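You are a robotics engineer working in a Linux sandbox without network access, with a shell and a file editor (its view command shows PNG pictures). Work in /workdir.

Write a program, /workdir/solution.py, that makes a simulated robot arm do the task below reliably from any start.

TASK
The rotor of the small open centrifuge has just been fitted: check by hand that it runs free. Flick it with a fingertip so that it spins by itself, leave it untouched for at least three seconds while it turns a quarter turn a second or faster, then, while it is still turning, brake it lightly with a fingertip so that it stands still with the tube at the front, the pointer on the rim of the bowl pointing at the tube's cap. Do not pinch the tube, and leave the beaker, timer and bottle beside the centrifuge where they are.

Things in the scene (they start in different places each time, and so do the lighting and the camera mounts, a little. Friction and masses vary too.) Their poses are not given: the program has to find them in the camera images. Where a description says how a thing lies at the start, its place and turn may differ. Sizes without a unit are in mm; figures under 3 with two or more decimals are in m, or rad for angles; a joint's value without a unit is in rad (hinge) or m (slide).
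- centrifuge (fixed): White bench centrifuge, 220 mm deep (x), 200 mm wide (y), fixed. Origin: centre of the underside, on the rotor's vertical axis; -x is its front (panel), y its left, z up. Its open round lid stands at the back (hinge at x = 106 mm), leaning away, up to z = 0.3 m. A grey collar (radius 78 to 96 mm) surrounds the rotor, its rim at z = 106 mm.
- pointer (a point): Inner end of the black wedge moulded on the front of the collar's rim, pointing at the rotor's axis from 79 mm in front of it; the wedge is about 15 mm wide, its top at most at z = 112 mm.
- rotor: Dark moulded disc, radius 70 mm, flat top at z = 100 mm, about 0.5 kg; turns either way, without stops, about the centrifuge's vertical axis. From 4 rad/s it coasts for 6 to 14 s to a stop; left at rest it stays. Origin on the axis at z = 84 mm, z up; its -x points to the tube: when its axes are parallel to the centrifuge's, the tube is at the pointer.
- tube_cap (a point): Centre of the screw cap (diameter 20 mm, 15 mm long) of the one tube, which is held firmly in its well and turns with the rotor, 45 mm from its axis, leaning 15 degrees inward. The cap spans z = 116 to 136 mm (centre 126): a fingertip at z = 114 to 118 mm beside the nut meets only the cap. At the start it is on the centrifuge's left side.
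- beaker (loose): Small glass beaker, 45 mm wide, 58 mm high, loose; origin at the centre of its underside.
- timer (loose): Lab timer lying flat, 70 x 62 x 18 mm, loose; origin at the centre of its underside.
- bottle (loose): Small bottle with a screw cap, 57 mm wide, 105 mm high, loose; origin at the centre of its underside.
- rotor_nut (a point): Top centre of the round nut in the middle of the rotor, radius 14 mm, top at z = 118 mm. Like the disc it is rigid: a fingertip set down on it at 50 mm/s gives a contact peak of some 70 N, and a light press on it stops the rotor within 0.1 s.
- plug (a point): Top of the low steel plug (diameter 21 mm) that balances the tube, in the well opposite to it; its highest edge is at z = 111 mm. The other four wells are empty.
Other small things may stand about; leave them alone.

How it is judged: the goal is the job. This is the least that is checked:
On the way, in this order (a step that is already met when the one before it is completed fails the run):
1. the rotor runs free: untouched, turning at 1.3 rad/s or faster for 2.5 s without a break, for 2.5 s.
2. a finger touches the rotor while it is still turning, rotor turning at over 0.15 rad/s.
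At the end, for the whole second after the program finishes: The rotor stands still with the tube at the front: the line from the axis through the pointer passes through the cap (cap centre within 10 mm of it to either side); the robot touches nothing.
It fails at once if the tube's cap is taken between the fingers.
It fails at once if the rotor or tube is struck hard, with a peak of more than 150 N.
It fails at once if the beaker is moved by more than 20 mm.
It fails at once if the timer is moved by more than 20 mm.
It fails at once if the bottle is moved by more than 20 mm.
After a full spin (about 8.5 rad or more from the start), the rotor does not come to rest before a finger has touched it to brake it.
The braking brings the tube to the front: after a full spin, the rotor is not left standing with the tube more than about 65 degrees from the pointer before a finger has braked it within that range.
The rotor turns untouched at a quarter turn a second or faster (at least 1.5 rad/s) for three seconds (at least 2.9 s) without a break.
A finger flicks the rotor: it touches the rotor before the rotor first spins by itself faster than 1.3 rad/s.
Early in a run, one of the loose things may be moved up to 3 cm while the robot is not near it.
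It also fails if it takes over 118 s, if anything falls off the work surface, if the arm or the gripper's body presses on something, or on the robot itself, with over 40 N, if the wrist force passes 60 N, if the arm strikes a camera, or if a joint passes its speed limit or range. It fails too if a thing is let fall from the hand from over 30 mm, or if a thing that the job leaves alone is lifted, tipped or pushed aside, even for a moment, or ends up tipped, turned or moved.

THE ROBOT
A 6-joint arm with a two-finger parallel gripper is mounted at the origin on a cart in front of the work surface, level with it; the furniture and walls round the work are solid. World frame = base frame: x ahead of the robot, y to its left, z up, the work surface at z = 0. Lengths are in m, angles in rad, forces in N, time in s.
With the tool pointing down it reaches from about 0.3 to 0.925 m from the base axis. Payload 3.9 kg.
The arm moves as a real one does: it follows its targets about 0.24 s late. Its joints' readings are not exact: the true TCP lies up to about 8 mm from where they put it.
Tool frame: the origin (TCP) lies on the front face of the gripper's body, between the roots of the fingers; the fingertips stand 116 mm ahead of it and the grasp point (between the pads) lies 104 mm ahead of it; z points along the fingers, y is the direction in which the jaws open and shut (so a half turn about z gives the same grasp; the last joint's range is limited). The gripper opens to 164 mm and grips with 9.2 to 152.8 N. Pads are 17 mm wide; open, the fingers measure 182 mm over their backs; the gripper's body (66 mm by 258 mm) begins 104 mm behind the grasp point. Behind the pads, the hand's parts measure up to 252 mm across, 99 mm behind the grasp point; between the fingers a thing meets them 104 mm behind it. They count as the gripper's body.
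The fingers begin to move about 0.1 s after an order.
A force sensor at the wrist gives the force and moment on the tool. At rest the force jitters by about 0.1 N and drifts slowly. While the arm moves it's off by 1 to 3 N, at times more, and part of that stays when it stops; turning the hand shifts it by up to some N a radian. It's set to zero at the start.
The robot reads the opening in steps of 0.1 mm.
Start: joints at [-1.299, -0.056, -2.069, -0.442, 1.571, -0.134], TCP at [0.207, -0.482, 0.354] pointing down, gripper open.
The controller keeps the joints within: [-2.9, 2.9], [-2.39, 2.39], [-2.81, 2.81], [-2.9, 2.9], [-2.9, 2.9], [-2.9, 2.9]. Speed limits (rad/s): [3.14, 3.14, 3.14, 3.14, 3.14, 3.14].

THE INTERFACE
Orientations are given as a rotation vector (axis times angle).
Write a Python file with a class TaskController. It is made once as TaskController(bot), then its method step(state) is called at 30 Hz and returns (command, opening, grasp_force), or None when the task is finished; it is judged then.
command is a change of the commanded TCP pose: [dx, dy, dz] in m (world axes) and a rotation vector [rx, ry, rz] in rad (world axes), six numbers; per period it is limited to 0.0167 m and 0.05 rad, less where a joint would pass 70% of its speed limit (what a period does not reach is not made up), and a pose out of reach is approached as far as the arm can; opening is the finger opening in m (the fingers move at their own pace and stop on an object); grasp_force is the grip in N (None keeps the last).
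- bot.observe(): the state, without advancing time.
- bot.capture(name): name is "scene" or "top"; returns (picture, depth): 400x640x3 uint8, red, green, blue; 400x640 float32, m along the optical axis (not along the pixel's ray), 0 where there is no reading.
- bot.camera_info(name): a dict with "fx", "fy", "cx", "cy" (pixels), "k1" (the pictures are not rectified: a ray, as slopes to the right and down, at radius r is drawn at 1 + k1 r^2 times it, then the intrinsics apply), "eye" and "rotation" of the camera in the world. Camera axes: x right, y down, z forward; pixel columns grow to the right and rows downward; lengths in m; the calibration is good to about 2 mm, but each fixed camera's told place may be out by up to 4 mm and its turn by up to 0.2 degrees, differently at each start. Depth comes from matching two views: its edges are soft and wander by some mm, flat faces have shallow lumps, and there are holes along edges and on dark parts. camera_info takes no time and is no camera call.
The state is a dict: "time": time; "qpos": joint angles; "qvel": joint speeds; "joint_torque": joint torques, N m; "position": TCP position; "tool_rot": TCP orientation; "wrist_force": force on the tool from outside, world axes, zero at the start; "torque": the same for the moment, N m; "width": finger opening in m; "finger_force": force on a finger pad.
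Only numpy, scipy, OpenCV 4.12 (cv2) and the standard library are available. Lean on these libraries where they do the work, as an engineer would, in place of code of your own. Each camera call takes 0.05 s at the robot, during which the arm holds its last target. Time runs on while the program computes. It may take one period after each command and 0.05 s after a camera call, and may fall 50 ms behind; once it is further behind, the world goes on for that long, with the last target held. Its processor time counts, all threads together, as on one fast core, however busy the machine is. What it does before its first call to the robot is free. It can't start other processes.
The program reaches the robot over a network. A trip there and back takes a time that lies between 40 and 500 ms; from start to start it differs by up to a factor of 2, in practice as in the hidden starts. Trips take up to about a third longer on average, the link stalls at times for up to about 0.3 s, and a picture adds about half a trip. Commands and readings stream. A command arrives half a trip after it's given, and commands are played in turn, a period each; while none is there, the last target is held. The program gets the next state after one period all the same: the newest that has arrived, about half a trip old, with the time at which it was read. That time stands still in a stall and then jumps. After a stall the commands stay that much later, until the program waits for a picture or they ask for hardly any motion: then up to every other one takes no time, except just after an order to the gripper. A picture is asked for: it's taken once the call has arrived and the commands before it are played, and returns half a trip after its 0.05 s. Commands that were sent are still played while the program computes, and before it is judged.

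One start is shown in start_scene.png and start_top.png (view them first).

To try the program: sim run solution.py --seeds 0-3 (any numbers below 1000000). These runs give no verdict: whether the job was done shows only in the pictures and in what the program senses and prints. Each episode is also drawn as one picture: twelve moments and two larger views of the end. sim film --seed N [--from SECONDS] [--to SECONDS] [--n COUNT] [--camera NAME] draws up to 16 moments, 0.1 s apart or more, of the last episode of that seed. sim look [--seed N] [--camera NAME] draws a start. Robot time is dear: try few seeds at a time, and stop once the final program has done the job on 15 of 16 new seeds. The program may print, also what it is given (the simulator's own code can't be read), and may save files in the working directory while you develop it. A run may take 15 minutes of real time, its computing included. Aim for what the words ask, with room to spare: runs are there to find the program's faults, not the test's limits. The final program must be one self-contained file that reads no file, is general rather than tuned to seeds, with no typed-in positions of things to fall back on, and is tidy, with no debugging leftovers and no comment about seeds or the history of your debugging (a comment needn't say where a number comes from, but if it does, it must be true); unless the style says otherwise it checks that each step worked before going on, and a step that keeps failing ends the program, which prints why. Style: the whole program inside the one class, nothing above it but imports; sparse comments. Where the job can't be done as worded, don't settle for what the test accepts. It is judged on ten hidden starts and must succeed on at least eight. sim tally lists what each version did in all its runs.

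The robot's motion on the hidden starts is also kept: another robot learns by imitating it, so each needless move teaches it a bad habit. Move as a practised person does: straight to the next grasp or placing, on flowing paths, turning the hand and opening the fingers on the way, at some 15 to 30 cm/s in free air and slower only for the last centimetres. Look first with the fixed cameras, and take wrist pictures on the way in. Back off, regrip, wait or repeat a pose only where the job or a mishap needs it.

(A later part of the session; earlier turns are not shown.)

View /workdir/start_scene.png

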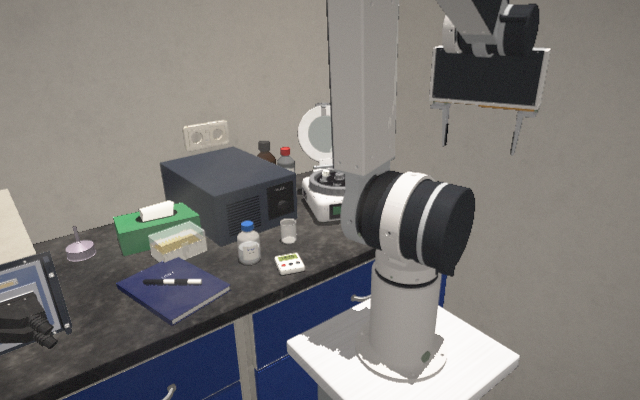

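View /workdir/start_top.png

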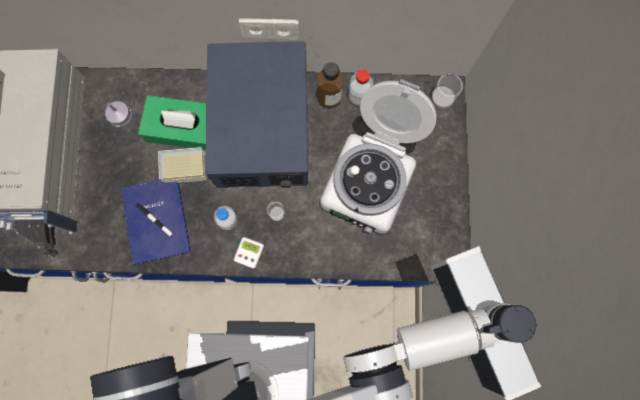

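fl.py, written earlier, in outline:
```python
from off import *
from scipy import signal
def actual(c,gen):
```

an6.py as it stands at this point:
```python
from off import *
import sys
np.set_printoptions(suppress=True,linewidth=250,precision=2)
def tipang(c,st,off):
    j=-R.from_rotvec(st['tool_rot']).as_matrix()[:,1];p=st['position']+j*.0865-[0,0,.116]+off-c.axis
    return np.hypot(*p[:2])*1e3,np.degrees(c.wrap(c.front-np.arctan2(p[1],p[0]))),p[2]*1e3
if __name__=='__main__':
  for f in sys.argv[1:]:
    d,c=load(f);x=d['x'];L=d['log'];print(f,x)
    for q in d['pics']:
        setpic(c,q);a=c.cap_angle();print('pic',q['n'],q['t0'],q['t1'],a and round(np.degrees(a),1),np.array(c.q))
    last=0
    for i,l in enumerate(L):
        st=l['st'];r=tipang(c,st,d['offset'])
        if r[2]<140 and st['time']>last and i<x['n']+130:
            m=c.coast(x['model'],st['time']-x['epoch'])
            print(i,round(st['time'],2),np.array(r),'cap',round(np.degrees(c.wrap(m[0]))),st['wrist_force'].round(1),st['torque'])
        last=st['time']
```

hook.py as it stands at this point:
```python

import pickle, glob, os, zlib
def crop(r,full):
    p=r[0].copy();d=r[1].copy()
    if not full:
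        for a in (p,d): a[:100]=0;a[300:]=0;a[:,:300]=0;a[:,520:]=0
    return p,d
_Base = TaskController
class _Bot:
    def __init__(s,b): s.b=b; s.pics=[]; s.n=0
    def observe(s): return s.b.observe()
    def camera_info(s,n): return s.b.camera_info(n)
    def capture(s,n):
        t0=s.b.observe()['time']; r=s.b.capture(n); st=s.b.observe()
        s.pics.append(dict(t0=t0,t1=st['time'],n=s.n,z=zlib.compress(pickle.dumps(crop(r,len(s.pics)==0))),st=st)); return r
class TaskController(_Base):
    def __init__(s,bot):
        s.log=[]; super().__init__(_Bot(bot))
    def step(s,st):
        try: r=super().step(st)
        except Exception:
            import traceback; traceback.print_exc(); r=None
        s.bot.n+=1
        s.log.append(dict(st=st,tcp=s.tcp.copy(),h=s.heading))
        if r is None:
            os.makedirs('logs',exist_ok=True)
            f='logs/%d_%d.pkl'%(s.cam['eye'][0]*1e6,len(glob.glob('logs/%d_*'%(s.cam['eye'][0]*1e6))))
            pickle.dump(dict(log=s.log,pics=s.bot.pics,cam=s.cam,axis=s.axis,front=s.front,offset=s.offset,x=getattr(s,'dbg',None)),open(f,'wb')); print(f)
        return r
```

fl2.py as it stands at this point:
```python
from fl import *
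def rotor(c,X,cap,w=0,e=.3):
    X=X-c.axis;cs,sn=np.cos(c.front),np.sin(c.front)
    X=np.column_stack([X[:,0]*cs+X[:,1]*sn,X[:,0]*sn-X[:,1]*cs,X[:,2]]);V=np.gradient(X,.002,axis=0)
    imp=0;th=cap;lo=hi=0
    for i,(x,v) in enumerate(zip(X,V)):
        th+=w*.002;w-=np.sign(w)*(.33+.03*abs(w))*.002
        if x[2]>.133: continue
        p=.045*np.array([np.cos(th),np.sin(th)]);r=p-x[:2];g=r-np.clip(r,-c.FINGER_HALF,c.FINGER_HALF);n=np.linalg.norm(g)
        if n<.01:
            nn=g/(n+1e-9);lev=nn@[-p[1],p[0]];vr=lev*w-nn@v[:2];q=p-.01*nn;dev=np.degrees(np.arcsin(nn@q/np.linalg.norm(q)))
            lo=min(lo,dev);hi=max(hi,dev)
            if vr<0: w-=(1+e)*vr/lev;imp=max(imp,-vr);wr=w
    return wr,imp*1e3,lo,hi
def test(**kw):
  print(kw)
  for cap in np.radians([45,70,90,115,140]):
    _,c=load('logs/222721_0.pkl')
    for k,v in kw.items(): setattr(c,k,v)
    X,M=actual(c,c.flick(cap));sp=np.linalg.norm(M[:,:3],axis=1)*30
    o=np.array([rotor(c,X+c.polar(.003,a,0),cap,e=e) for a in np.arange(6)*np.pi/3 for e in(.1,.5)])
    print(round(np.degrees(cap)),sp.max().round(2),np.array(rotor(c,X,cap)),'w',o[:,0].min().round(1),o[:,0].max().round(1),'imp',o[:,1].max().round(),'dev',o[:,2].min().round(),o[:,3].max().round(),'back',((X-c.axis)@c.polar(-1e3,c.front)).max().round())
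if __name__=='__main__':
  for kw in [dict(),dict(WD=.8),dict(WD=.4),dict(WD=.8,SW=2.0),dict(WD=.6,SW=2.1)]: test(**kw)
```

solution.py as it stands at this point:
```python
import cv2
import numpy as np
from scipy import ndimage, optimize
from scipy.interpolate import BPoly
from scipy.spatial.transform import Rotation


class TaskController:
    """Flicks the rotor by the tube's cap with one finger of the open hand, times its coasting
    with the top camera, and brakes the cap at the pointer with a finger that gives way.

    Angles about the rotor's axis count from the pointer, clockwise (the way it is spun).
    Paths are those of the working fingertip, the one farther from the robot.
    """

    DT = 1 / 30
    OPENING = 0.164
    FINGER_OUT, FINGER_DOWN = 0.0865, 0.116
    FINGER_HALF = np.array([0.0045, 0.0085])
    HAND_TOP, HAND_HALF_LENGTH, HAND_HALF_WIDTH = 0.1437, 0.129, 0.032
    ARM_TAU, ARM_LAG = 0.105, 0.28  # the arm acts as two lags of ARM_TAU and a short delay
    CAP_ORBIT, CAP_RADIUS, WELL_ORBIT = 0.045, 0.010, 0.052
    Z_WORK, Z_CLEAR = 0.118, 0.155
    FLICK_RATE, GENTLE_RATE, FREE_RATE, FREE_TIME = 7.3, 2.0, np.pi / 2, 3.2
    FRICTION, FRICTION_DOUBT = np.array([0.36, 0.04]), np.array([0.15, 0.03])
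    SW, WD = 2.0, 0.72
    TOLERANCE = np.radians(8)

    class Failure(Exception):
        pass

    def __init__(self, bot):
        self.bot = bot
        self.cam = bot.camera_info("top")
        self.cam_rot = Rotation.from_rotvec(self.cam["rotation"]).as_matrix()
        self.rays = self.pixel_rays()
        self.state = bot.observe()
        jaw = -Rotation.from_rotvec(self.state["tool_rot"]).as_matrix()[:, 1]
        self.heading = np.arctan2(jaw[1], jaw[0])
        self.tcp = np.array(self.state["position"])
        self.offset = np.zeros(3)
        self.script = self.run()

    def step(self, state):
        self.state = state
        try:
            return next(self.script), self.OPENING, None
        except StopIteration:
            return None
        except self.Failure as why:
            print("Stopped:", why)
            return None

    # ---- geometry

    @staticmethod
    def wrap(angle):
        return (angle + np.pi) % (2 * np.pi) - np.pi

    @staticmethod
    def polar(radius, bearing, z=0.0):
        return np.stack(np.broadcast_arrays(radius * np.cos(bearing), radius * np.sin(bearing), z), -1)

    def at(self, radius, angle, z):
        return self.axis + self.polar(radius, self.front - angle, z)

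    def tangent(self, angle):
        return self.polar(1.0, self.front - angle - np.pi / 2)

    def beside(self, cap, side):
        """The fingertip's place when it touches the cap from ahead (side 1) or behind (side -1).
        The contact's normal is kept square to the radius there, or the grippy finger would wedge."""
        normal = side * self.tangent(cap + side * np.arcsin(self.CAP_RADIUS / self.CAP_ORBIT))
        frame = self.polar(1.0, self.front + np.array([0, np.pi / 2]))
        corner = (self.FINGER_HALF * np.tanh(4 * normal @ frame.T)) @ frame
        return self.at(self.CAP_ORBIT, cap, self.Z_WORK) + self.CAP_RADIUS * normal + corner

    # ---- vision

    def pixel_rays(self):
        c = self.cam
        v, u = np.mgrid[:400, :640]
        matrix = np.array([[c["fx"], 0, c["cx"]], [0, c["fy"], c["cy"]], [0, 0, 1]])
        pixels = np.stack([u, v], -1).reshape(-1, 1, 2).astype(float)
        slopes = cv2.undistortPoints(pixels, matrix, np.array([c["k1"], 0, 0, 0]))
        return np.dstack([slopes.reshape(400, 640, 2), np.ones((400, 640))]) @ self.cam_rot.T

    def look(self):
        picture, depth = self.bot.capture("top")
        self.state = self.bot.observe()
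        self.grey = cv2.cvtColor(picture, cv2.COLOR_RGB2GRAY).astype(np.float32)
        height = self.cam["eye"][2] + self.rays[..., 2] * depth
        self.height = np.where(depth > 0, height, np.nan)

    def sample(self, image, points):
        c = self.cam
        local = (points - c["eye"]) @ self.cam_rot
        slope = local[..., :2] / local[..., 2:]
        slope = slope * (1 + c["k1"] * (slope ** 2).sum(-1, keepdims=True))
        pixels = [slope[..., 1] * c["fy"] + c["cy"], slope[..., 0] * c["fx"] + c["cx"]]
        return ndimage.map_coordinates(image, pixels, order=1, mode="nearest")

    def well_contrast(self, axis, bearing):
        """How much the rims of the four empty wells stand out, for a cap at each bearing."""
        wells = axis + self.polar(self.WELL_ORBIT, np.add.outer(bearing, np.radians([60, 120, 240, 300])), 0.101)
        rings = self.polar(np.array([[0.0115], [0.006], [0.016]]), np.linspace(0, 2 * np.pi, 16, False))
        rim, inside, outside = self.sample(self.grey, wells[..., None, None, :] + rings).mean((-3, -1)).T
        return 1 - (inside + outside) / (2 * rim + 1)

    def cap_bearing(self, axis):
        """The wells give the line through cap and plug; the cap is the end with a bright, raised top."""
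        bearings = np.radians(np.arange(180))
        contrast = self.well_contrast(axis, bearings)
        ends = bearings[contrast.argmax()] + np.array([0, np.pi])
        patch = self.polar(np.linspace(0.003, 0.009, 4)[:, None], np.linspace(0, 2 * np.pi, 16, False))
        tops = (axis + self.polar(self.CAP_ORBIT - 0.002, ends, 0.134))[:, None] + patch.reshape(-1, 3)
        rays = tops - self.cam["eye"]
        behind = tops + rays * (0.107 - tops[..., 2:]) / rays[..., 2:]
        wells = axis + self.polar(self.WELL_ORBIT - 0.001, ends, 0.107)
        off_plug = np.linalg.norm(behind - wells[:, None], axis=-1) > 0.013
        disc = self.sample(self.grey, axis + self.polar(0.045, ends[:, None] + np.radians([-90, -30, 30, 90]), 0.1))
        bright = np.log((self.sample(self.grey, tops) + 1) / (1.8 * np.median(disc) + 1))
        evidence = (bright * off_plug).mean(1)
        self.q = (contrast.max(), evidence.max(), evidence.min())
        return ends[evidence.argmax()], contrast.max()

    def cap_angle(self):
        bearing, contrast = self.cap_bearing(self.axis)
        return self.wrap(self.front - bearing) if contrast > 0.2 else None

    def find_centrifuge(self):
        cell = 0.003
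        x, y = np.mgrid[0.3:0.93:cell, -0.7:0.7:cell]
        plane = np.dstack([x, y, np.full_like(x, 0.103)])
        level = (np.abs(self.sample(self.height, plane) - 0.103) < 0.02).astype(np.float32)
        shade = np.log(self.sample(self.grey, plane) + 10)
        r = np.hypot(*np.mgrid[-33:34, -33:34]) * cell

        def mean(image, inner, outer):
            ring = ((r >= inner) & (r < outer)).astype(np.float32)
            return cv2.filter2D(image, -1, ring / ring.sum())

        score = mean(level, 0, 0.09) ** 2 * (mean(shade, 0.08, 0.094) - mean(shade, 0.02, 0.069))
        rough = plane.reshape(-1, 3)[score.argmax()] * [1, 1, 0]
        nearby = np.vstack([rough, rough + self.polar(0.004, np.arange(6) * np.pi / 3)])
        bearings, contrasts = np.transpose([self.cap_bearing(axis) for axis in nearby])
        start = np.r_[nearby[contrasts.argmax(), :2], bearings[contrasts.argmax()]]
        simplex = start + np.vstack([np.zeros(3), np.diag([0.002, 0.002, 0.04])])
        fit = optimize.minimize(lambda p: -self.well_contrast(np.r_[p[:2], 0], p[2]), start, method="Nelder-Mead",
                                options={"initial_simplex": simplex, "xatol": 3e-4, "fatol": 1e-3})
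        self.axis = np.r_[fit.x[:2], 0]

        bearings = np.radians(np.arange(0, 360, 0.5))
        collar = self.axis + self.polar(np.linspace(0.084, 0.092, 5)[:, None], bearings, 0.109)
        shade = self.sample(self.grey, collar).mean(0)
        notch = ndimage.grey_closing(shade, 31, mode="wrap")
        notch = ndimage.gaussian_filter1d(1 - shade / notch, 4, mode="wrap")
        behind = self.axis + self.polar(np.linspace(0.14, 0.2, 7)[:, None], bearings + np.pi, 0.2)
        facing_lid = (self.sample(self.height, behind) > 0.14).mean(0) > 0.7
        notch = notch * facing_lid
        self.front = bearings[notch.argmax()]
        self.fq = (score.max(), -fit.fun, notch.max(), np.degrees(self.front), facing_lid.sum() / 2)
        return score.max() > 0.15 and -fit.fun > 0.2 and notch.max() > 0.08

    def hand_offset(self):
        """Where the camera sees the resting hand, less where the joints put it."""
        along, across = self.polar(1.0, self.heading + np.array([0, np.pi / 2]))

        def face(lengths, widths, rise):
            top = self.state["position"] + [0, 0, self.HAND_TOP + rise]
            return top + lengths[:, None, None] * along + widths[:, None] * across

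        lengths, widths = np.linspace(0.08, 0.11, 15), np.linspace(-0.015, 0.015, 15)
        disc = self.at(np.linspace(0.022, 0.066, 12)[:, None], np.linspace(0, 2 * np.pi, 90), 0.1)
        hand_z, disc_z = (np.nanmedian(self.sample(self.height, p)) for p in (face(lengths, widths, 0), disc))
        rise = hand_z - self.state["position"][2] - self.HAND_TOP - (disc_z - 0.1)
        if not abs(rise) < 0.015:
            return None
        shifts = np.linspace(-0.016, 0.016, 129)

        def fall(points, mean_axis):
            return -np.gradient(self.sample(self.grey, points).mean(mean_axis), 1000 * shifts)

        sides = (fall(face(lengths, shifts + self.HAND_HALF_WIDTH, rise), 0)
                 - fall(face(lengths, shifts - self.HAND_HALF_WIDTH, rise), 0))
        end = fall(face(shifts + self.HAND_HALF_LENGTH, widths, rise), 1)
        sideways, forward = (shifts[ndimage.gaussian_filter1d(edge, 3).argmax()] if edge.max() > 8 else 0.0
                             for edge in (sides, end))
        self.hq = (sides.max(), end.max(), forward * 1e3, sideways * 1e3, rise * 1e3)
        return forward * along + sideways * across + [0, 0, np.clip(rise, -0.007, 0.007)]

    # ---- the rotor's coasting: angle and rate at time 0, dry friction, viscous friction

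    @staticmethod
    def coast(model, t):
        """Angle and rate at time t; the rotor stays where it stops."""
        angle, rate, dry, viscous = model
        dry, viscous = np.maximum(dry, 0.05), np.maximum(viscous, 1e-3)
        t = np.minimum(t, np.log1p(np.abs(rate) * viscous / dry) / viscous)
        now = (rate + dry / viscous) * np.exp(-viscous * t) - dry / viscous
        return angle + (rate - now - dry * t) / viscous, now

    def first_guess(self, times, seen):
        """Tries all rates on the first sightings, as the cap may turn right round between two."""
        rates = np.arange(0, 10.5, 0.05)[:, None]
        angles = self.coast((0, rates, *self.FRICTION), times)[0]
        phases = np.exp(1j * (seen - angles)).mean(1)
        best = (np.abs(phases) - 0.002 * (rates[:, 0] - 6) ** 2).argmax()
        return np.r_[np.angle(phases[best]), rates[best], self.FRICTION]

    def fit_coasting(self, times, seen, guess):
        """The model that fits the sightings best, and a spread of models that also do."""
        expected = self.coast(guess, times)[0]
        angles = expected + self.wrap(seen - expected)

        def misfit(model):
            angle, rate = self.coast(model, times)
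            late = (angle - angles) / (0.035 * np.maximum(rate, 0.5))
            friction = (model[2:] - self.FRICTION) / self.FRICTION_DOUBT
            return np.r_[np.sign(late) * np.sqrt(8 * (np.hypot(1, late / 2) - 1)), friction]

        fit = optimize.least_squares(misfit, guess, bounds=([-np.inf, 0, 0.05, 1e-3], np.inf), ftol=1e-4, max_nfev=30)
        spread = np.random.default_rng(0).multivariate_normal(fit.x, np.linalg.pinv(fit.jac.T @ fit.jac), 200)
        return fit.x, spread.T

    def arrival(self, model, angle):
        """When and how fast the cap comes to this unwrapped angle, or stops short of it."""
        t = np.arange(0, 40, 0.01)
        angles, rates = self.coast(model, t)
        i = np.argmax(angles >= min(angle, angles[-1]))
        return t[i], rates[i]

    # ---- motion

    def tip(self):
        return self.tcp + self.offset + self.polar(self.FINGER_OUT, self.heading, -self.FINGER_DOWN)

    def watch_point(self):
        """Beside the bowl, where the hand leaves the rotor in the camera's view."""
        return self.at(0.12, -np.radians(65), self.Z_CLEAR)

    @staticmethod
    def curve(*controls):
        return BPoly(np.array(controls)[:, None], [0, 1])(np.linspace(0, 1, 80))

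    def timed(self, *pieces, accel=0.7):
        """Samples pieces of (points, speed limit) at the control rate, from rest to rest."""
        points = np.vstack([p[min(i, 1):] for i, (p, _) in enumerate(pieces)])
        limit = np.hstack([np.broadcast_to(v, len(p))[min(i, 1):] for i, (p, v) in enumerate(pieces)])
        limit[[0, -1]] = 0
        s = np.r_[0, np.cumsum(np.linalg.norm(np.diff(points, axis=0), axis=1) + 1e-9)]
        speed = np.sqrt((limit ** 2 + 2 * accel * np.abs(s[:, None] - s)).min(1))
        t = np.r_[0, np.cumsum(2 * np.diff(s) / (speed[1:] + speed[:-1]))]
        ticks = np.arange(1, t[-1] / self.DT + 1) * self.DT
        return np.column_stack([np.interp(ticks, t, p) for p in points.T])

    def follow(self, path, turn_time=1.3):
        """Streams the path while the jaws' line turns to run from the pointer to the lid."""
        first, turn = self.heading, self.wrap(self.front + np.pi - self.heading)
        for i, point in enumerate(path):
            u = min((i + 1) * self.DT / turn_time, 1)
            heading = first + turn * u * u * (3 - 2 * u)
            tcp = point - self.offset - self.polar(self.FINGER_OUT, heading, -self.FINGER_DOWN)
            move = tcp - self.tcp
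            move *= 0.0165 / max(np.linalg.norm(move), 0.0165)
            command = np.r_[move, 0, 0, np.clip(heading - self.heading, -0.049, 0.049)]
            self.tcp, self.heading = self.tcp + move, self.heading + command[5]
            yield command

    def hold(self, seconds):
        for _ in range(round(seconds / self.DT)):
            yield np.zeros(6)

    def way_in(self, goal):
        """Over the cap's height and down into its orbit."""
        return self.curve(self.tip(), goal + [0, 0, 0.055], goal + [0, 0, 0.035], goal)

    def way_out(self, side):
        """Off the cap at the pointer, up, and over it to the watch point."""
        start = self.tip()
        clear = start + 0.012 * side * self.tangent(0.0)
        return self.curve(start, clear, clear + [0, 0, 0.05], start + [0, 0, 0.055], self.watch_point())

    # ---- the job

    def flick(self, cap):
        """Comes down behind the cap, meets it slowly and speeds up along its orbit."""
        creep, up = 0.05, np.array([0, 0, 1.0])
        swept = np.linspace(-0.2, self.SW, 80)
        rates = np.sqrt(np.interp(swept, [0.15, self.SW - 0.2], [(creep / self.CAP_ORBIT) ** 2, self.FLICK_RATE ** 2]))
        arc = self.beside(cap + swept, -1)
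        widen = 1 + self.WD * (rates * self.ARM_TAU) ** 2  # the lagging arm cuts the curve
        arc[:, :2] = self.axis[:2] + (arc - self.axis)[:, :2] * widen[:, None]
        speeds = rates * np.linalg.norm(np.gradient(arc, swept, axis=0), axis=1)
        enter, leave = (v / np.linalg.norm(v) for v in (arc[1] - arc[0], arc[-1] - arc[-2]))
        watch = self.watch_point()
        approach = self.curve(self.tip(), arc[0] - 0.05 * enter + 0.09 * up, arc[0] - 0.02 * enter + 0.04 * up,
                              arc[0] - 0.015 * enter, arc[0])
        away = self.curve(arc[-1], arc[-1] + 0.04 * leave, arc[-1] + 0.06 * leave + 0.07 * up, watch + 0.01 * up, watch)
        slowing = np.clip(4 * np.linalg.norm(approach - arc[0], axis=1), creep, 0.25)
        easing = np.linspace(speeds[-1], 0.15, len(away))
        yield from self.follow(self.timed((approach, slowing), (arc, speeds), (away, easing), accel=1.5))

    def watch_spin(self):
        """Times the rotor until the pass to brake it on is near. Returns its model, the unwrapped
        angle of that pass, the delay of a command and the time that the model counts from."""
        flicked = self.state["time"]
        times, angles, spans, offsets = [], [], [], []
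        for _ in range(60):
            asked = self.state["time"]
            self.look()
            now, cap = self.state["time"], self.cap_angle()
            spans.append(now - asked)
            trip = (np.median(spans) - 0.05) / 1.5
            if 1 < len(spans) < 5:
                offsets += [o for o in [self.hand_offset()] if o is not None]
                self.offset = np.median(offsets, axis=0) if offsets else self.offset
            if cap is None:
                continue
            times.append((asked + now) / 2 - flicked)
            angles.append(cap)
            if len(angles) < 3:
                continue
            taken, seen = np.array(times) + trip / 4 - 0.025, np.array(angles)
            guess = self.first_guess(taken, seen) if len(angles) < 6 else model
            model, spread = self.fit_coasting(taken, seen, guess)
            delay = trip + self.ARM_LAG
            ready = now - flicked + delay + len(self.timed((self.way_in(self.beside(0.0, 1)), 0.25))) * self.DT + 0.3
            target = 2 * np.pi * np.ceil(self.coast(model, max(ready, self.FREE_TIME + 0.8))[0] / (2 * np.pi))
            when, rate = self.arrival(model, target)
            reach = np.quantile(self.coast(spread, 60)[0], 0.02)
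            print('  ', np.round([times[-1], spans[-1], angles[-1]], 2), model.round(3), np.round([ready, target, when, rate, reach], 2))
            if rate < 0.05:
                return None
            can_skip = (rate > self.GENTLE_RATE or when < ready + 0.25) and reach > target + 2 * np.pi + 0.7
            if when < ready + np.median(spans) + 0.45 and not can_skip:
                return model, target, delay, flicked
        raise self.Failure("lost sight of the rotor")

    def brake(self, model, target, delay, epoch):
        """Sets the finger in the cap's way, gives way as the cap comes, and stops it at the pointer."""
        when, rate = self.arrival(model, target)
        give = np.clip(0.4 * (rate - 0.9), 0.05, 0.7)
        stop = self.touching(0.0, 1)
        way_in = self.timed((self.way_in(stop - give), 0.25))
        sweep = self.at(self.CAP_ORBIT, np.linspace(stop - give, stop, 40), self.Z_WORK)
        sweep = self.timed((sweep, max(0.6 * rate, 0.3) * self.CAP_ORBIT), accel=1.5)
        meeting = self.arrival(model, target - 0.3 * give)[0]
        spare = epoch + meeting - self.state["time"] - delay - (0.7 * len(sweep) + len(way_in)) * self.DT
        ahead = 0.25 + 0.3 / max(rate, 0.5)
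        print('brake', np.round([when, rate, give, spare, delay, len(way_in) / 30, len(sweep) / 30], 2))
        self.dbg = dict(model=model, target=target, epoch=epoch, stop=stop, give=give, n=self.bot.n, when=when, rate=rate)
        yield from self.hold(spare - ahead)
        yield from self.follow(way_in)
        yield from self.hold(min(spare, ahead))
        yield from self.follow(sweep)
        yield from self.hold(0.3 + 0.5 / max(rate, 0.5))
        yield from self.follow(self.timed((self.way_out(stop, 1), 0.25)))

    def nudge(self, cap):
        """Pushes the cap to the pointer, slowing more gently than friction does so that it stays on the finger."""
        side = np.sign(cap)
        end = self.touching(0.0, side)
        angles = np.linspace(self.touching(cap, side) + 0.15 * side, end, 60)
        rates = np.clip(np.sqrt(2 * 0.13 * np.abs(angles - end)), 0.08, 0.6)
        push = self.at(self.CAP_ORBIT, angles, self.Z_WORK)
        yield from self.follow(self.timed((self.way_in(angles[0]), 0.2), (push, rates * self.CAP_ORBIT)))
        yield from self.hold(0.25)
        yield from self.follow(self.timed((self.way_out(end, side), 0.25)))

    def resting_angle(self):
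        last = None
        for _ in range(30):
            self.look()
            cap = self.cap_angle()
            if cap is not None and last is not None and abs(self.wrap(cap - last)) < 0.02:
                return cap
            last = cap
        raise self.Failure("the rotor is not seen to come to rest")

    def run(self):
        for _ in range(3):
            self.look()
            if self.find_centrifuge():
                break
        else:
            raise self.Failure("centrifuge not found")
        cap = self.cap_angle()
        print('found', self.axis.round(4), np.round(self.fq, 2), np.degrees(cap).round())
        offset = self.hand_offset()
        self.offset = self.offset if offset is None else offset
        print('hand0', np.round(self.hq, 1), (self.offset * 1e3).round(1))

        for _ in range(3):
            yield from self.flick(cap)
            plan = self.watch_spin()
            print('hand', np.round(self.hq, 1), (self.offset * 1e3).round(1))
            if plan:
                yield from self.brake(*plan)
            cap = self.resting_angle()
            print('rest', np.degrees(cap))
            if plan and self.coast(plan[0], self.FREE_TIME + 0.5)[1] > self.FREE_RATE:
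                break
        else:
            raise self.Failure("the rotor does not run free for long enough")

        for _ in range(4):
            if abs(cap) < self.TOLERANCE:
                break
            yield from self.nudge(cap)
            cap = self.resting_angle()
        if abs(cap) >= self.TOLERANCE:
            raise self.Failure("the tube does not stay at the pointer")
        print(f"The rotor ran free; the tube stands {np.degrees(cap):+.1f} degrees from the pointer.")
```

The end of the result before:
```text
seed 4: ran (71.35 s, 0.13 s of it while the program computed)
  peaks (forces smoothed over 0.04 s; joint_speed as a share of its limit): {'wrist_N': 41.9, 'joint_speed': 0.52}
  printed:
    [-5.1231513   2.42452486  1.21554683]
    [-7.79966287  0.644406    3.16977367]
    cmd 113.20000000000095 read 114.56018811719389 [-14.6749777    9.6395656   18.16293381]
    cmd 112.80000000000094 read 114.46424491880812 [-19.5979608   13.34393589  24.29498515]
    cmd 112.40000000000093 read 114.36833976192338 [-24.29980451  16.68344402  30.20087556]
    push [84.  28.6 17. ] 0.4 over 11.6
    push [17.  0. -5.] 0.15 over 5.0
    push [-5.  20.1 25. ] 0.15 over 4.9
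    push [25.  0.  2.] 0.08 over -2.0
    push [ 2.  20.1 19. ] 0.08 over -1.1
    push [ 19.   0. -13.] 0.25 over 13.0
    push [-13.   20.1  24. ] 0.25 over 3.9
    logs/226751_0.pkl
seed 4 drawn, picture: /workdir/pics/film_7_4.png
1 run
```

```bash
cd /workdir; python3 - <<'E'
s=open('solution.py').read()
def rep(a,b):
    global s
    assert s.count(a)==1,a
    s=s.replace(a,b)
rep("import cv2\n","from itertools import chain\n\nimport cv2\n")
rep("    OPENING = 0.164\n","    OPEN, GRIP_FORCE = 0.164, 9.2\n    GRIP_DELAY, FINGER_SPEED = 0.15, 0.05\n    NUT_RADIUS, NUT_GAP, Z_BRAKE, BRAKE_TURN = 0.014, 0.007, 0.109, np.radians(35)\n")
rep("Z_WORK, Z_CLEAR = 0.118","Z_WORK, Z_CLEAR = 0.116")
rep("np.array([0.15, 0.03])","np.array([0.085, 0.015])")
rep("        self.script = self.run()","        self.opening = self.OPEN\n        self.stamps = []\n        self.felt = 0.0\n        self.script = self.run()")
rep("        self.state = state\n        try:\n            return next(self.script), self.OPENING, None","        self.state = state\n        self.stamps.append(state[\"time\"])\n        self.felt = max(self.felt, state[\"finger_force\"])\n        try:\n            return next(self.script), self.opening, self.GRIP_FORCE")
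rep("        self.grey = cv2","        self.stamps = [self.state[\"time\"]]\n        self.grey = cv2")
rep('''    def follow(self, path, turn_time=1.3):
        """Streams the path while the jaws' line turns to run from the pointer to the lid."""
        first, turn = self.heading, self.wrap(self.front + np.pi - self.heading)
''','''    def follow(self, path, skew=0.0, turn_time=1.3):
        """Streams the path while the jaws' line turns to run, but for the skew, from the pointer to the lid."""
        first, turn = self.heading, self.wrap(self.front + np.pi + skew - self.heading)
''')
rep('''    def hold(self''','''    def clock(self):
        """The time of the newest state, with the link's jitter smoothed out."""
        stamps = np.array(self.stamps[-40:])
        return np.median(stamps + np.arange(len(stamps))[::-1] * self.DT)

    def hold(self''')
a=s.index("    def way_in");b=s.index("    # ---- the job")
s=s[:a]+'''    def hop(self, start, goal):
        """A curve between two points that passes over the cap and is upright at a low end."""
        ends = [[np.r_[p[:2], z] for z in np.linspace(p[2], self.Z_CLEAR + 0.015, 3)] if p[2] < 0.14 else [p]
                for p in (start, goal)]
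        return self.curve(*ends[0], *ends[1][::-1])

    def way_to_nut(self):
        standoff = self.NUT_RADIUS + self.NUT_GAP + self.FINGER_HALF[0]
        return self.timed((self.hop(self.tip(), self.at(standoff, np.pi - self.BRAKE_TURN, self.Z_BRAKE)), 0.25))

'''+s[b:]
rep("len(self.timed((self.way_in(self.beside(0.0, 1)), 0.25))) * self.DT + 0.3","len(self.way_to_nut()) * self.DT + 0.2")
rep("            delay = trip + self.ARM_LAG\n            ready = now - flicked + delay +","            ready = now - flicked + trip + self.ARM_LAG +")
rep("return model, target, delay, flicked","self.dbg = dict(model=model, target=target, epoch=flicked, n=self.bot.n, when=when, rate=rate, trip=trip)\n                return flicked + when - trip, self.coast(model, self.FREE_TIME + 0.5)[1]")
rep("when < ready + 0.25)","when < ready + 0.1)")
rep("np.median(spans) + 0.45","np.median(spans) + 0.3")
a=s.index("    def brake");b=s.index("    def resting_angle")
s=s[:a]+'''    def brake(self, due):
        """Lowers the finger beside the nut once the cap has gone by, and lays it against the nut with
        the gripper's least force at the moment when the cap comes to the pointer."""
        path = self.way_to_nut()
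        while self.clock() < due - self.ARM_LAG - len(path) * self.DT - 0.2:
            yield np.zeros(6)
        self.felt = 0.0
        for command in chain(self.follow(path, self.BRAKE_TURN, 0.7), self.hold(2.0)):
            if self.clock() > due + 0.4:
                break
            if self.clock() > due - self.GRIP_DELAY - self.NUT_GAP / self.FINGER_SPEED:
                self.opening = self.OPEN - 2 * (self.NUT_GAP + 0.008)
            yield command
        self.opening = self.OPEN
        yield from self.hold(0.1)
        yield from self.follow(self.timed((self.hop(self.tip(), self.watch_point()), 0.25)), 0.0, 1.0)

    def nudge(self, cap):
        """Pushes the cap to the pointer, slowly enough that it does not run on."""
        side = np.sign(cap)
        angles = np.linspace(cap + 0.1 * side, 0, 60)
        rates = np.clip(np.sqrt(0.12 * np.maximum(np.abs(angles) - 0.05, 0)), 0.08, 0.5)
        push = self.beside(angles, side)
        clear = push[-1] + 0.004 * side * self.tangent(0.0)
        yield from self.follow(self.timed((self.hop(self.tip(), push[0]), 0.2), (push, rates * self.CAP_ORBIT)))
        yield from self.hold(0.2)
        yield from self.follow(self.timed((self.curve(push[-1], clear), 0.1), (self.hop(clear, self.watch_point()), 0.25)))

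'''+s[b:]
rep("yield from self.brake(*plan)","yield from self.brake(plan[0])")
rep("print('rest', np.degrees(cap))","print('rest', np.degrees(cap), self.felt)")
rep("if plan and self.coast(plan[0], self.FREE_TIME + 0.5)[1] > self.FREE_RATE:","if plan and plan[1] > self.FREE_RATE:")
open('solution.py','w').write(s)
s=open('hook.py').read().replace("h=s.heading)","h=s.heading,o=s.opening,clk=s.clock())");open('hook.py','w').write(s)
E
sed -i 's/for e in(.1,.5)/for e in(.1,.4,.7,1)/; s/for kw in \[.*\]: test/for kw in eval(__import__("sys").argv[1]): test/' fl2.py
sed -i 's/\[0.15, self.SW - 0.2\]/[0.15, self.SA]/; s/SW, WD = 2.0, 0.72/SW, SA, WD = 2.0, 1.8, 0.72/' solution.py
python3 fl2.py "[{},dict(SA=1.4),dict(SA=1.4,SW=2.3,FLICK_RATE=7),dict(SA=1.8,SW=2.5,FLICK_RATE=7)]"
python3 -c "
from fl import *
_,c=load('logs/222721_0.pkl')
list(c.follow(c.timed((c.curve(c.tip(),c.watch_point()),.25))))
p=c.way_to_nut();X,M=actual(c,c.follow(p,c.BRAKE_TURN,.7));print(len(p)/30,np.abs(M).max(0)*30)
for x in X[200::25]: print(np.hypot(*(x-c.axis)[:2]).round(4),np.linalg.norm((x-p[-1])[:2]).round(4),x[2].round(4),end=' | ')
p=c.timed((c.hop(c.tip(),c.watch_point()),.25));X,M=actual(c,c.follow(p,0,1));print()
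for x in X[::25]: print(np.hypot(*(x-c.axis)[:2]).round(4),np.linalg.norm((x-p[0])[:2]).round(4),x[2].round(4),end=' | ')
"
```

```text
{}
45 0.44 [  6.32  51.11 -23.4   20.16] w 5.5 7.7 imp 95.0 dev -30.0 31.0 back 40.0
70 0.47 [  5.74  53.11 -16.    18.75] w 5.4 7.4 imp 104.0 dev -28.0 28.0 back 48.0
90 0.46 [  6.02  49.39 -22.97  16.98] w 4.8 6.9 imp 86.0 dev -33.0 26.0 back 51.0
115 0.44 [  6.45  49.08 -23.11  13.03] w 5.6 7.6 imp 104.0 dev -34.0 24.0 back 46.0
140 0.46 [  6.2   50.55 -19.93  11.87] w 5.6 8.1 imp 101.0 dev -29.0 27.0 back 46.0
{'SA': 1.4}
45 0.45 [  6.34  52.19 -25.85  17.96] w 5.5 8.0 imp 89.0 dev -33.0 29.0 back 39.0
70 0.48 [  5.95  54.01 -16.77  16.63] w 5.6 7.7 imp 111.0 dev -25.0 27.0 back 47.0
90 0.48 [  6.17  50.21 -23.49  15.81] w 5.2 7.5 imp 93.0 dev -34.0 24.0 back 51.0
115 0.45 [  6.53  50.   -26.76  12.47] w 5.5 7.2 imp 100.0 dev -37.0 23.0 back 46.0
140 0.46 [  6.41  51.63 -22.62   9.75] w 5.7 7.8 imp 102.0 dev -31.0 27.0 back 46.0
{'SA': 1.4, 'SW': 2.3, 'FLICK_RATE': 7}
45 0.44 [  6.34  51.55 -25.01  20.64] w 5.8 8.2 imp 90.0 dev -32.0 34.0 back 44.0
70 0.46 [  6.03  53.67 -17.11  17.5 ] w 5.6 7.4 imp 108.0 dev -24.0 28.0 back 51.0
90 0.45 [  6.69  49.74 -19.2   16.38] w 5.3 7.8 imp 90.0 dev -32.0 25.0 back 45.0
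115 0.43 [  6.7   49.59 -25.12  17.11] w 5.5 8.0 imp 100.0 dev -36.0 31.0 back 45.0
140 0.48 [  6.92  50.99 -21.81  12.19] w 5.8 9.7 imp 101.0 dev -31.0 31.0 back 46.0
{'SA': 1.8, 'SW': 2.5, 'FLICK_RATE': 7}
45 0.46 [  6.46  50.84 -22.65  22.05] w 5.8 9.0 imp 94.0 dev -30.0 34.0 back 49.0
70 0.46 [  6.43  52.83 -15.17  19.12] w 5.6 7.2 imp 102.0 dev -27.0 29.0 back 47.0
90 0.43 [  6.83  49.15 -19.79  17.24] w 5.9 8.9 imp 83.0 dev -31.0 27.0 back 44.0
115 0.44 [  6.82  48.73 -21.79  19.5 ] w 5.6 7.8 imp 106.0 dev -33.0 35.0 back 45.0
140 0.5 [  6.95  50.28 -19.24  13.04] w 5.7 9.8 imp 99.0 dev -28.0 30.0 back 46.0
1.0666666666666667 [0.22 0.08 0.17 0.   0.   1.16]
0.1005 0.123 0.1567 | 0.0928 0.1153 0.1572 | 0.0838 0.1063 0.1576 | 0.074 0.0963 0.1579 | 0.0634 0.0856 0.1579 | 0.0524 0.0744 0.1575 | 0.0412 0.0629 0.1565 | 0.0302 0.0514 0.1546 | 0.0203 0.0404 0.1515 | 0.0131 0.0307 0.1472 | 0.0107 0.0226 0.142 | 0.0127 0.0163 0.1363 | 0.0158 0.0115 0.1306 | 0.0186 0.008 0.1255 | 0.0206 0.0055 0.1212 | 0.0222 0.0037 0.1178 | 0.0232 0.0025 0.1152 | 0.024 0.0017 0.1133 | 0.0245 0.0011 0.112 | 0.0248 0.0008 0.111 | 0.025 0.0005 0.1104 | 0.0252 0.0003 0.1099 | 0.0253 0.0002 0.1096 | 0.0254 0.0001 0.1094 | 0.0254 0.0001 0.1093 | 0.0254 0.0001 0.1092 | 0.0255 0.0 0.1091 | 0.0255 0.0 0.1091 | 
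0.0255 0.0 0.109 | 0.0255 0.0 0.109 | 0.0255 0.0 0.1092 | 0.0255 0.0 0.1099 | 0.0255 0.0 0.1113 | 0.0254 0.0001 0.1136 | 0.025 0.0006 0.1171 | 0.0239 0.0017 0.1218 | 0.0217 0.0042 0.1273 | 0.0181 0.0085 0.1331 | 0.0137 0.0146 0.1386 | 0.0108 0.0222 0.1434 | 0.0134 0.0312 0.1475 | 0.021 0.0412 0.1507 | 0.0307 0.0519 0.1531 | 0.0414 0.0631 0.1547 | 0.0525 0.0745 0.1558 | 0.0635 0.0857 0.1564 | 0.0739 0.0963 0.1566 | 0.0835 0.1059 0.1565 | 0.0918 0.1143 0.1564 | 0.0988 0.1214 0.1561 | 0.1045 0.1271 0.1559 | 0.1089 0.1315 0.1557 | 0.1122 0.1348 0.1555 | 0.1146 0.1372 0.1553 | 0.1163 0.1389 0.1552 | 0.1175 0.1401 0.1552 | 0.1183 0.141 0.1551 | 0.1189 0.1415 0.1551 | 0.1192 0.1419 0.1551 | 0.1195 0.1421 0.155 | 0.1197 0.1423 0.155 | 0.1198 0.1424 0.155 | 0.1199 0.1425 0.155 | 0.1199 0.1426 0.155 |
```

```bash
cd /workdir; python3 - <<'E'
s=open('solution.py').read()
def rep(a,b):
    global s
    assert s.count(a)==1,a
    s=s.replace(a,b)
a=s.index("    def hop");b=s.index("    # ---- the job")
s=s[:a]+'''    def hop(self, start, goal):
        """Points and speeds of a curve over the cap, upright and slower at an end that lies low."""
        ends = [[p] + 4 * [np.r_[p[:2], self.Z_CLEAR]] if p[2] < 0.14 else [p] for p in (start, goal)]
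        points = self.curve(*ends[0], *ends[1][::-1])
        return points, np.interp(points[:, 2], [0.14, 0.154], [0.1, 0.25])

    def way_to_nut(self):
        standoff = self.NUT_RADIUS + self.NUT_GAP + self.FINGER_HALF[0]
        return self.timed(self.hop(self.tip(), self.at(standoff, np.pi - self.BRAKE_TURN, self.Z_BRAKE)))

'''+s[b:]
rep("self.timed((self.hop(self.tip(), self.watch_point()), 0.25)), 0.0, 1.0)","self.timed(self.hop(self.tip(), self.watch_point())), 0.0, 1.0)")
rep("(self.hop(self.tip(), push[0]), 0.2)","self.hop(self.tip(), push[0])")
rep("(self.hop(clear, self.watch_point()), 0.25)","self.hop(clear, self.watch_point())")
rep("SW, SA, WD = 2.0, 1.8, 0.72","SW, SA, WD = 2.2, 1.5, 0.7")
rep("FREE_TIME = 7.3","FREE_TIME = 7.0")
rep("accel=0.7","accel=1.0")
open('solution.py','w').write(s)
E
python3 -c "
from fl import *
_,c=load('logs/222721_0.pkl')
list(c.follow(c.timed((c.curve(c.tip(),c.watch_point()),.25))))
p=c.way_to_nut();X,M=actual(c,c.follow(p,c.BRAKE_TURN,.7));print(len(p)/30,np.abs(M).max(0)*30)
for x in X[200::25]: print(np.hypot(*(x-c.axis)[:2]).round(4),np.linalg.norm((x-p[-1])[:2]).round(4),x[2].round(4),end=' | ')
p=c.timed(c.hop(c.tip(),c.watch_point()));X,M=actual(c,c.follow(p,0,1));print()
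for x in X[:500:25]: print(np.hypot(*(x-c.axis)[:2]).round(4),np.linalg.norm((x-p[0])[:2]).round(4),x[2].round(4),end=' | ')
"
```

```text
1.1666666666666667 [0.23 0.07 0.16 0.   0.   1.  ]
0.0932 0.1157 0.155 | 0.0839 0.1064 0.155 | 0.0738 0.0961 0.155 | 0.063 0.0852 0.155 | 0.0517 0.0737 0.155 | 0.0403 0.062 0.155 | 0.029 0.0501 0.1548 | 0.0188 0.0386 0.1542 | 0.0121 0.0287 0.1524 | 0.011 0.0207 0.1496 | 0.0136 0.0147 0.1461 | 0.0168 0.0103 0.1422 | 0.0193 0.0071 0.1379 | 0.0212 0.0048 0.1334 | 0.0226 0.0033 0.1287 | 0.0235 0.0022 0.1243 | 0.0242 0.0015 0.1205 | 0.0246 0.001 0.1173 | 0.0249 0.0006 0.1149 | 0.0251 0.0004 0.1132 | 0.0252 0.0003 0.1119 | 0.0253 0.0002 0.111 | 0.0254 0.0001 0.1103 | 0.0254 0.0001 0.1099 | 0.0255 0.0001 0.1096 | 0.0255 0.0 0.1094 | 0.0255 0.0 0.1093 | 0.0255 0.0 0.1092 | 0.0255 0.0 0.1091 | 0.0255 0.0 0.1091 | 
0.0255 0.0 0.109 | 0.0255 0.0 0.1091 | 0.0255 0.0 0.1094 | 0.0255 0.0 0.1103 | 0.0255 0.0 0.112 | 0.0255 0.0 0.1144 | 0.0255 0.0 0.1175 | 0.0255 0.0 0.1212 | 0.0255 0.0 0.1252 | 0.0254 0.0001 0.1297 | 0.0249 0.0007 0.1347 | 0.0229 0.0029 0.1395 | 0.0192 0.0072 0.1435 | 0.0145 0.0134 0.1467 | 0.0109 0.0213 0.1491 | 0.013 0.0304 0.1509 | 0.0205 0.0406 0.1522 | 0.0303 0.0515 0.1531 | 0.0412 0.0629 0.1537 | 0.0525 0.0746 0.1541 |
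```

```bash
cd /workdir; python3 - <<'E'
s=open('solution.py').read()
def rep(a,b):
    global s
    assert s.count(a)==1,a
    s=s.replace(a,b)
rep("cap + 0.1 * side, 0, 60","cap + 0.22 * side, 0, 60")
rep("        push = self.beside(angles","        rates[side * (angles - cap) > 0.1] = 0.5\n        push = self.beside(angles")
rep("push[-1] + 0.004","push[-1] + 0.006")
open('solution.py','w').write(s)
E
cat > an7.py <<'E'
from an6 import *
for f in sys.argv[1:]:
    d,c=load(f);x=d['x'];L=d['log'];T=x['epoch']+x['when'];print(f,'contact due',round(T,3),'rate',round(x['rate'],2),'trip',round(x['trip'],3))
    o=[i for i,l in enumerate(L) if l['o']<.16][0];print('order clk',L[o]['clk'],'+trip',L[o]['clk']+x['trip'])
    last=0
    for l in L:
        st=l['st']
        if T-.45<st['time']<T+.9 and st['time']>last: print(round(st['time']-T,3),np.array(tipang(c,st,d['offset'])),round(st['width']*1e3,1),round(st['finger_force'],1),st['wrist_force'].round(1))
        last=st['time']
E
cat solution.py hook.py > dev.py; sim run dev.py --seeds 2-3
```

```text
seed 2: ran (22.92 s, 0.28 s of it while the program computed)
  peaks (forces smoothed over 0.04 s; joint_speed as a share of its limit): {'wrist_N': 4.25, 'joint_speed': 0.54}
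  printed:
    found [ 0.4984 -0.3271  0.    ] [  0.75   0.46   0.27 145.5   58.5 ] 85.0
    hand0 [64.  40.3  2.2 -1.5 -1.9] [ 2.7 -0.5 -1.9]
       [1.36 0.49 3.03] [-1.995  3.873  0.351  0.039] [ 3.55 12.57  5.75  1.29 10.06]
       [ 1.85  0.48 -1.6 ] [-2.091  3.997  0.337  0.038] [ 4.02 12.57  5.24  1.68 12.04]
       [ 2.37  0.57 -0.1 ] [-2.092  3.998  0.337  0.038] [ 4.59 12.57  5.23  1.69 12.71]
    hand [76.1 38.9  3.2  0.  -1.4] [ 2.7 -1.8 -1.4]
    rest 56.5 1.7221603337384295
    The rotor ran free; the tube stands +1.5 degrees from the pointer.
    logs/209490_1.pkl
seed 3: ran (22.72 s, 0.26 s of it while the program computed)
  peaks (forces smoothed over 0.04 s; joint_speed as a share of its limit): {'wrist_N': 6.9, 'joint_speed': 0.44}
  printed:
    found [ 0.5719 -0.3391  0.    ] [  0.61   0.38   0.24 161.    64.  ] 134.0
    hand0 [76.2 42.9 -0.3 -3.5 -1.6] [ 1.2 -3.3 -1.6]
       [1.88 0.69 1.13] [3.126 5.93  0.354 0.039] [ 4.3  25.13  4.77  3.38 29.08]
    hand [83.9 42.   2.5 -3.8 -0.5] [ 1.  -4.3 -0.1]
    rest 44.000000000000014 3.4199164621531963
    The rotor ran free; the tube stands -2.0 degrees from the pointer.
    logs/224973_1.pkl
seed 2 drawn, picture: /workdir/pics/film_9_2.png
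seed 3 drawn, picture: /workdir/pics/film_9_3.png
2 run
```

```bash
cd /workdir; python3 an7.py logs/209490_1.pkl logs/224973_1.pkl; cat > an8.py <<'E'
from an6 import *
for f in sys.argv[1:]:
    d,c=load(f);x=d['x'];L=d['log'];last=0;print(f)
    for l in L[:x['n']+1]:
        st=l['st'];r=tipang(c,st,d['offset'])
        if r[2]<137 and st['time']>last: print(round(st['time'],2),np.array(r),'cap',round(np.degrees(c.wrap(c.coast(x['model'],st['time']-x['epoch'])[0]))),st['wrist_force'].round(1),st['torque'])
        last=st['time']
E
python3 an8.py logs/209490_1.pkl
```

```text
logs/209490_1.pkl contact due 9.155 rate 1.69 trip 0.294
order clk 8.583316666666665 +trip 8.877783333333332
-0.43 [ 23.73 150.75 127.47] 164.0 0.0 [ 2.1 -0.5 -1.9]
-0.397 [ 24.18 149.86 124.49] 164.0 0.0 [ 1.1  0.1 -1. ]
-0.363 [ 24.5  149.12 121.75] 164.0 0.0 [ 0.4 -0.4  0.3]
-0.322 [ 24.77 148.33 118.81] 164.0 0.0 [-0.6 -0.8 -0.5]
-0.288 [ 24.93 147.83 116.89] 164.0 0.0 [-0.2 -0.2 -0.2]
-0.255 [ 25.06 147.43 115.35] 164.0 0.0 [ 0.2  0.2 -0.3]
-0.155 [ 25.35 146.7  112.42] 164.0 0.0 [-0.7 -0.1 -0.1]
-0.122 [ 25.41 146.56 111.84] 163.0 0.0 [-0.3 -0.2 -0.3]
-0.097 [ 25.44 146.47 111.48] 160.7 0.0 [-0.  -0.5  0.1]
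-0.072 [ 25.47 146.38 111.19] 157.9 0.0 [ 0.  -0.3 -0.3]
-0.038 [ 25.5  146.27 110.86] 153.7 0.0 [ 0.  -0.2  0.1]
-0.005 [ 25.53 146.19 110.6 ] 149.1 0.0 [ 0.2 -0.6 -0.2]
0.028 [ 25.54 146.12 110.4 ] 144.3 0.0 [ 0.2 -0.2 -0.3]
0.078 [ 25.56 146.02 110.16] 137.9 0.0 [ 0.  -0.1 -0.1]
0.112 [ 25.57 145.98 110.05] 136.0 0.0 [-0.  -0.3 -0.1]
0.145 [ 25.63 146.06 110.05] 135.0 0.8 [ 1.6 -1.8  0.6]
0.178 [ 25.7  146.25 110.16] 134.5 0.7 [ 1.2 -1.5  1. ]
0.212 [ 25.74 146.31 110.18] 134.3 0.8 [ 0.8 -1.5  1.3]
0.245 [ 25.75 146.37 110.18] 134.2 0.9 [ 0.8 -1.7  1.7]
0.278 [ 25.77 146.38 110.18] 134.1 1.0 [ 1.  -1.8  1.9]
0.295 [ 25.77 146.37 110.16] 134.1 1.0 [ 1.  -1.7  1.8]
0.312 [ 25.78 146.38 110.15] 134.1 1.1 [ 1.1 -1.2  2.1]
0.345 [ 25.8  146.25 110.12] 134.1 1.2 [ 0.8 -0.2  2.3]
0.378 [ 25.83 146.01 110.07] 134.1 1.5 [0.8 0.1 3.1]
0.412 [ 25.85 145.87 110.05] 134.1 1.6 [0.6 0.2 3.6]
0.462 [ 25.85 145.8  110.02] 134.1 1.7 [0.3 0.  4. ]
0.578 [ 25.82 145.76 109.93] 135.1 0.5 [ 0.1 -1.   1.9]
0.612 [ 25.67 145.44 109.59] 138.1 0.0 [-0.2 -0.4 -0.3]
0.645 [ 25.56 145.2  109.36] 142.1 0.0 [-0.2 -0.3 -0.3]
0.678 [ 25.5  145.06 109.25] 146.6 0.0 [ 0.1 -0.6  0.3]
0.712 [ 25.38 144.71 109.07] 151.3 0.0 [-0.2 -0.3 -0.8]
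0.745 [ 25.21 144.39 109.12] 156.2 0.0 [-0.2 -0.5 -0.5]
0.778 [ 25.04 144.08 109.4 ] 160.2 0.0 [-0.1 -1.1 -0.8]
0.812 [ 24.89 143.77 110.  ] 162.1 0.0 [-0.4 -0.9 -0.3]
0.862 [ 24.86 143.78 111.87] 163.3 0.0 [-0.9  0.3  0.1]
0.895 [ 24.95 144.06 113.75] 163.6 0.0 [-0.1 -0.3  0.3]
logs/224973_1.pkl contact due 8.828 rate 3.38 trip 0.428
order clk 8.11665 +trip 8.54445
-0.42 [ 22.66 151.95 132.85] 164.0 0.0 [ 0.1 -1.   0.4]
-0.387 [ 23.26 150.68 129.55] 164.0 0.0 [ 0.7 -0.2  0.3]
-0.353 [ 23.71 149.65 126.32] 164.0 0.0 [ 0.5 -0.2  0.3]
-0.345 [ 23.81 149.43 125.55] 164.0 0.0 [ 0.6 -0.2 -0.2]
-0.32 [ 24.06 148.82 123.33] 164.0 0.0 [ 1.  -0.1 -0.3]
-0.287 [ 24.32 148.18 120.66] 164.0 0.0 [ 0.6 -0.2 -1.2]
-0.253 [ 24.53 147.66 118.39] 164.0 0.0 [ 0.9 -0.1 -0.8]
-0.22 [ 24.7  147.26 116.51] 164.0 0.0 [ 0.3  0.  -0.9]
-0.187 [ 24.84 146.98 115.03] 164.0 0.0 [-0.2  0.4 -0.7]
-0.153 [ 24.96 146.78 113.87] 164.0 0.0 [ 0.2 -0.  -0.2]
-0.112 [ 25.09 146.58 112.75] 162.3 0.0 [-0.1 -0.1 -1. ]
-0.078 [ 25.17 146.49 112.09] 158.9 0.0 [-0.2  0.2 -0.7]
-0.045 [ 25.24 146.38 111.57] 154.8 0.0 [-0.3  0.1 -0.4]
-0.012 [ 25.29 146.31 111.16] 150.2 0.0 [-0.1 -0.  -0.4]
0.022 [ 25.33 146.24 110.84] 145.5 0.0 [-0.2 -0.  -0.3]
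0.088 [ 25.69 146.36 110.8 ] 137.3 2.3 [ 7.6 -3.5  2.3]
0.122 [ 25.97 146.55 111.11] 135.6 2.0 [ 5.7 -2.3  2. ]
0.155 [ 26.07 146.7  111.2 ] 134.8 2.6 [ 7.1 -3.1  1.9]
0.188 [ 26.17 146.7  111.23] 134.5 2.5 [ 6.9 -2.2  1.6]
0.222 [ 26.3  146.46 111.2 ] 134.3 2.6 [5.4 0.4 2.2]
0.23 [ 26.33 146.37 111.18] 134.2 2.6 [4.8 1.  2.5]
0.263 [ 26.46 146.03 111.13] 134.2 2.5 [2.9 2.7 3.8]
0.297 [ 26.5  145.74 111.07] 134.1 3.2 [2.1 3.1 5.2]
0.33 [ 26.51 145.72 111.06] 134.1 3.3 [2.7 1.7 5.8]
0.363 [ 26.51 145.79 111.07] 134.1 3.2 [ 3.6 -0.6  5.4]
0.397 [ 26.51 145.82 111.08] 134.1 3.1 [ 3.6 -0.4  5.1]
0.438 [ 26.52 145.78 111.06] 134.1 3.3 [2.7 1.3 5.8]
0.472 [ 26.52 145.78 111.05] 134.1 3.4 [2.6 1.7 6.1]
0.505 [ 26.52 145.8  111.06] 134.1 3.4 [3.  0.6 5.8]
0.538 [ 26.52 145.83 111.06] 134.1 3.3 [ 3.2 -0.   5.5]
0.572 [ 26.52 145.84 111.06] 134.1 3.3 [3.  0.3 5.6]
0.605 [ 26.52 145.8  111.05] 134.1 3.3 [2.7 1.1 5.8]
0.638 [ 26.37 145.92 110.91] 135.7 1.0 [-0.2 -0.8  3.8]
0.672 [ 26.03 145.85 110.43] 139.1 0.0 [ 0.2 -1.2  0.6]
0.705 [ 25.79 145.43 109.93] 143.2 0.0 [-0.3 -0.3 -0.2]
0.738 [ 25.67 145.07 109.66] 147.8 0.0 [ 0.2 -0.4  0.3]
0.772 [ 25.55 144.93 109.47] 152.5 0.0 [ 0.  -0.3 -0.7]
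0.805 [ 25.36 144.85 109.64] 157.5 0.0 [-0.2 -0.1 -0.9]
0.855 [ 25.06 144.66 110.82] 161.7 0.0 [-0.  -1.1 -0.4]
0.888 [ 24.91 144.45 112.19] 162.8 0.0 [ 0.  -1.  -1.2]
logs/209490_1.pkl
2.67 [ 41.46  25.2  134.61] cap -71 [-0.9  0.4 -1. ] [ 0.05 -0.01  0.01]
2.7 [ 41.17  27.47 132.36] cap -62 [-0.5 -0.2 -0.5] [ 0.06  0.   -0.  ]
2.73 [ 40.87  29.57 130.28] cap -53 [ 0.8  0.7 -1.6] [ 0.03  0.   -0.  ]
2.77 [ 40.5   32.04 127.89] cap -42 [-0.1  1.2 -1.3] [0.03 0.01 0.  ]
2.81 [ 40.21  33.95 126.14] cap -33 [-1.  -0.3 -1.3] [0.02 0.01 0.  ]
2.84 [ 40.    35.77 124.44] cap -25 [-0.3 -0.1 -0.8] [ 0.01 -0.01  0.01]
2.88 [ 39.95  37.45 122.67] cap -16 [-0.9  0.3 -0.6] [0.01 0.03 0.  ]
2.88 [ 39.95  37.86 122.23] cap -14 [-1.4  0.5 -0.9] [0.03 0.05 0.01]
2.89 [ 39.94  38.29 121.82] cap -12 [-1.5  0.6 -1.1] [0.03 0.05 0.01]
2.92 [ 39.8   40.09 120.42] cap -3 [-1.   0.9 -1.1] [0.04 0.06 0.  ]
2.96 [ 39.5   42.14 119.47] cap 5 [-0.7 -0.4 -0.5] [0.02 0.05 0.  ]
2.99 [ 39.11  44.38 118.86] cap 14 [ 0.  -0.6 -0.3] [0.01 0.03 0.  ]
3.08 [ 38.15  51.11 117.96] cap 37 [-0.2 -0.  -0.3] [-0.    0.03  0.  ]
3.12 [ 37.91  53.7  117.77] cap 46 [-0.1  0.  -0.1] [0.   0.03 0.01]
3.15 [ 37.74  56.34 117.62] cap 54 [ 0.1 -0.5  0.4] [-0.01  0.02  0.  ]
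3.17 [ 37.7   57.69 117.55] cap 58 [-0.1 -0.3  0.2] [-0.01  0.06 -0.  ]
3.2 [ 37.69  60.41 117.42] cap 67 [-1.8 -0.8  0.4] [-0.04  0.27 -0.04]
3.23 [ 37.86  63.31 117.31] cap 75 [-1.6 -2.1 -0.5] [-0.1   0.36 -0.07]
3.27 [ 38.26  66.63 117.3 ] cap 83 [-3.1 -0.3  0.1] [ 0.1   0.61 -0.05]
3.32 [ 39.53  72.67 117.48] cap 96 [-0.7 -1.2 -0. ] [-0.01  0.14  0.01]
3.35 [ 40.89  77.4  117.64] cap 104 [-0.5 -0.7  1. ] [0.04 0.13 0.  ]
3.38 [ 42.5   82.48 117.68] cap 112 [-1.7  0.8  0.7] [0.12 0.11 0.  ]
3.42 [ 44.22  87.95 117.66] cap 120 [-1.1  1.6  0.6] [0.18 0.1  0.  ]
3.45 [ 45.83  93.9  117.66] cap 128 [-0.9  3.1  0.2] [0.24 0.05 0.01]
3.48 [ 47.22 100.43 117.71] cap 136 [-0.7  3.   0. ] [ 0.3  -0.01  0.02]
3.52 [ 48.38 107.57 117.79] cap 144 [2.  4.6 1. ] [ 0.35 -0.1   0.  ]
3.56 [ 49.31 117.44 117.9 ] cap 154 [ 2.8  4.1 -0.3] [ 0.34 -0.17  0.  ]
3.59 [ 49.55 126.3  117.95] cap 162 [2.4 2.3 0.5] [ 0.27 -0.26  0.  ]
3.62 [ 49.46 136.   118.  ] cap 170 [ 2.3 -0.5 -0.2] [ 0.15 -0.32  0.02]
3.66 [ 49.21 146.3  118.17] cap 178 [ 2.4 -0.7 -1.1] [ 0.05 -0.32  0.  ]
3.69 [ 49.04 156.98 118.73] cap -174 [ 2.2 -1.8 -0.4] [-0.04 -0.29  0.  ]
3.73 [ 49.18 167.8  120.  ] cap -166 [ 1.3 -2.4 -0.9] [-0.1  -0.25  0.01]
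3.76 [ 49.84 178.5  121.91] cap -158 [ 1.5 -0.7 -1.3] [-0.17 -0.22  0.  ]
3.79 [  50.87 -171.22  124.49] cap -151 [ 0.6 -1.3 -1.2] [-0.19 -0.17  0.01]
3.83 [  52.3  -161.42  127.85] cap -143 [ 1.2 -1.5 -0.3] [-0.2  -0.13 -0.01]
3.86 [  54.07 -152.19  131.76] cap -135 [ 0.8 -2.5  1.7] [-0.21 -0.11 -0.  ]
3.89 [  56.34 -143.64  136.24] cap -128 [ 0.5 -0.9  0.6] [-0.19 -0.07  0.01]
```

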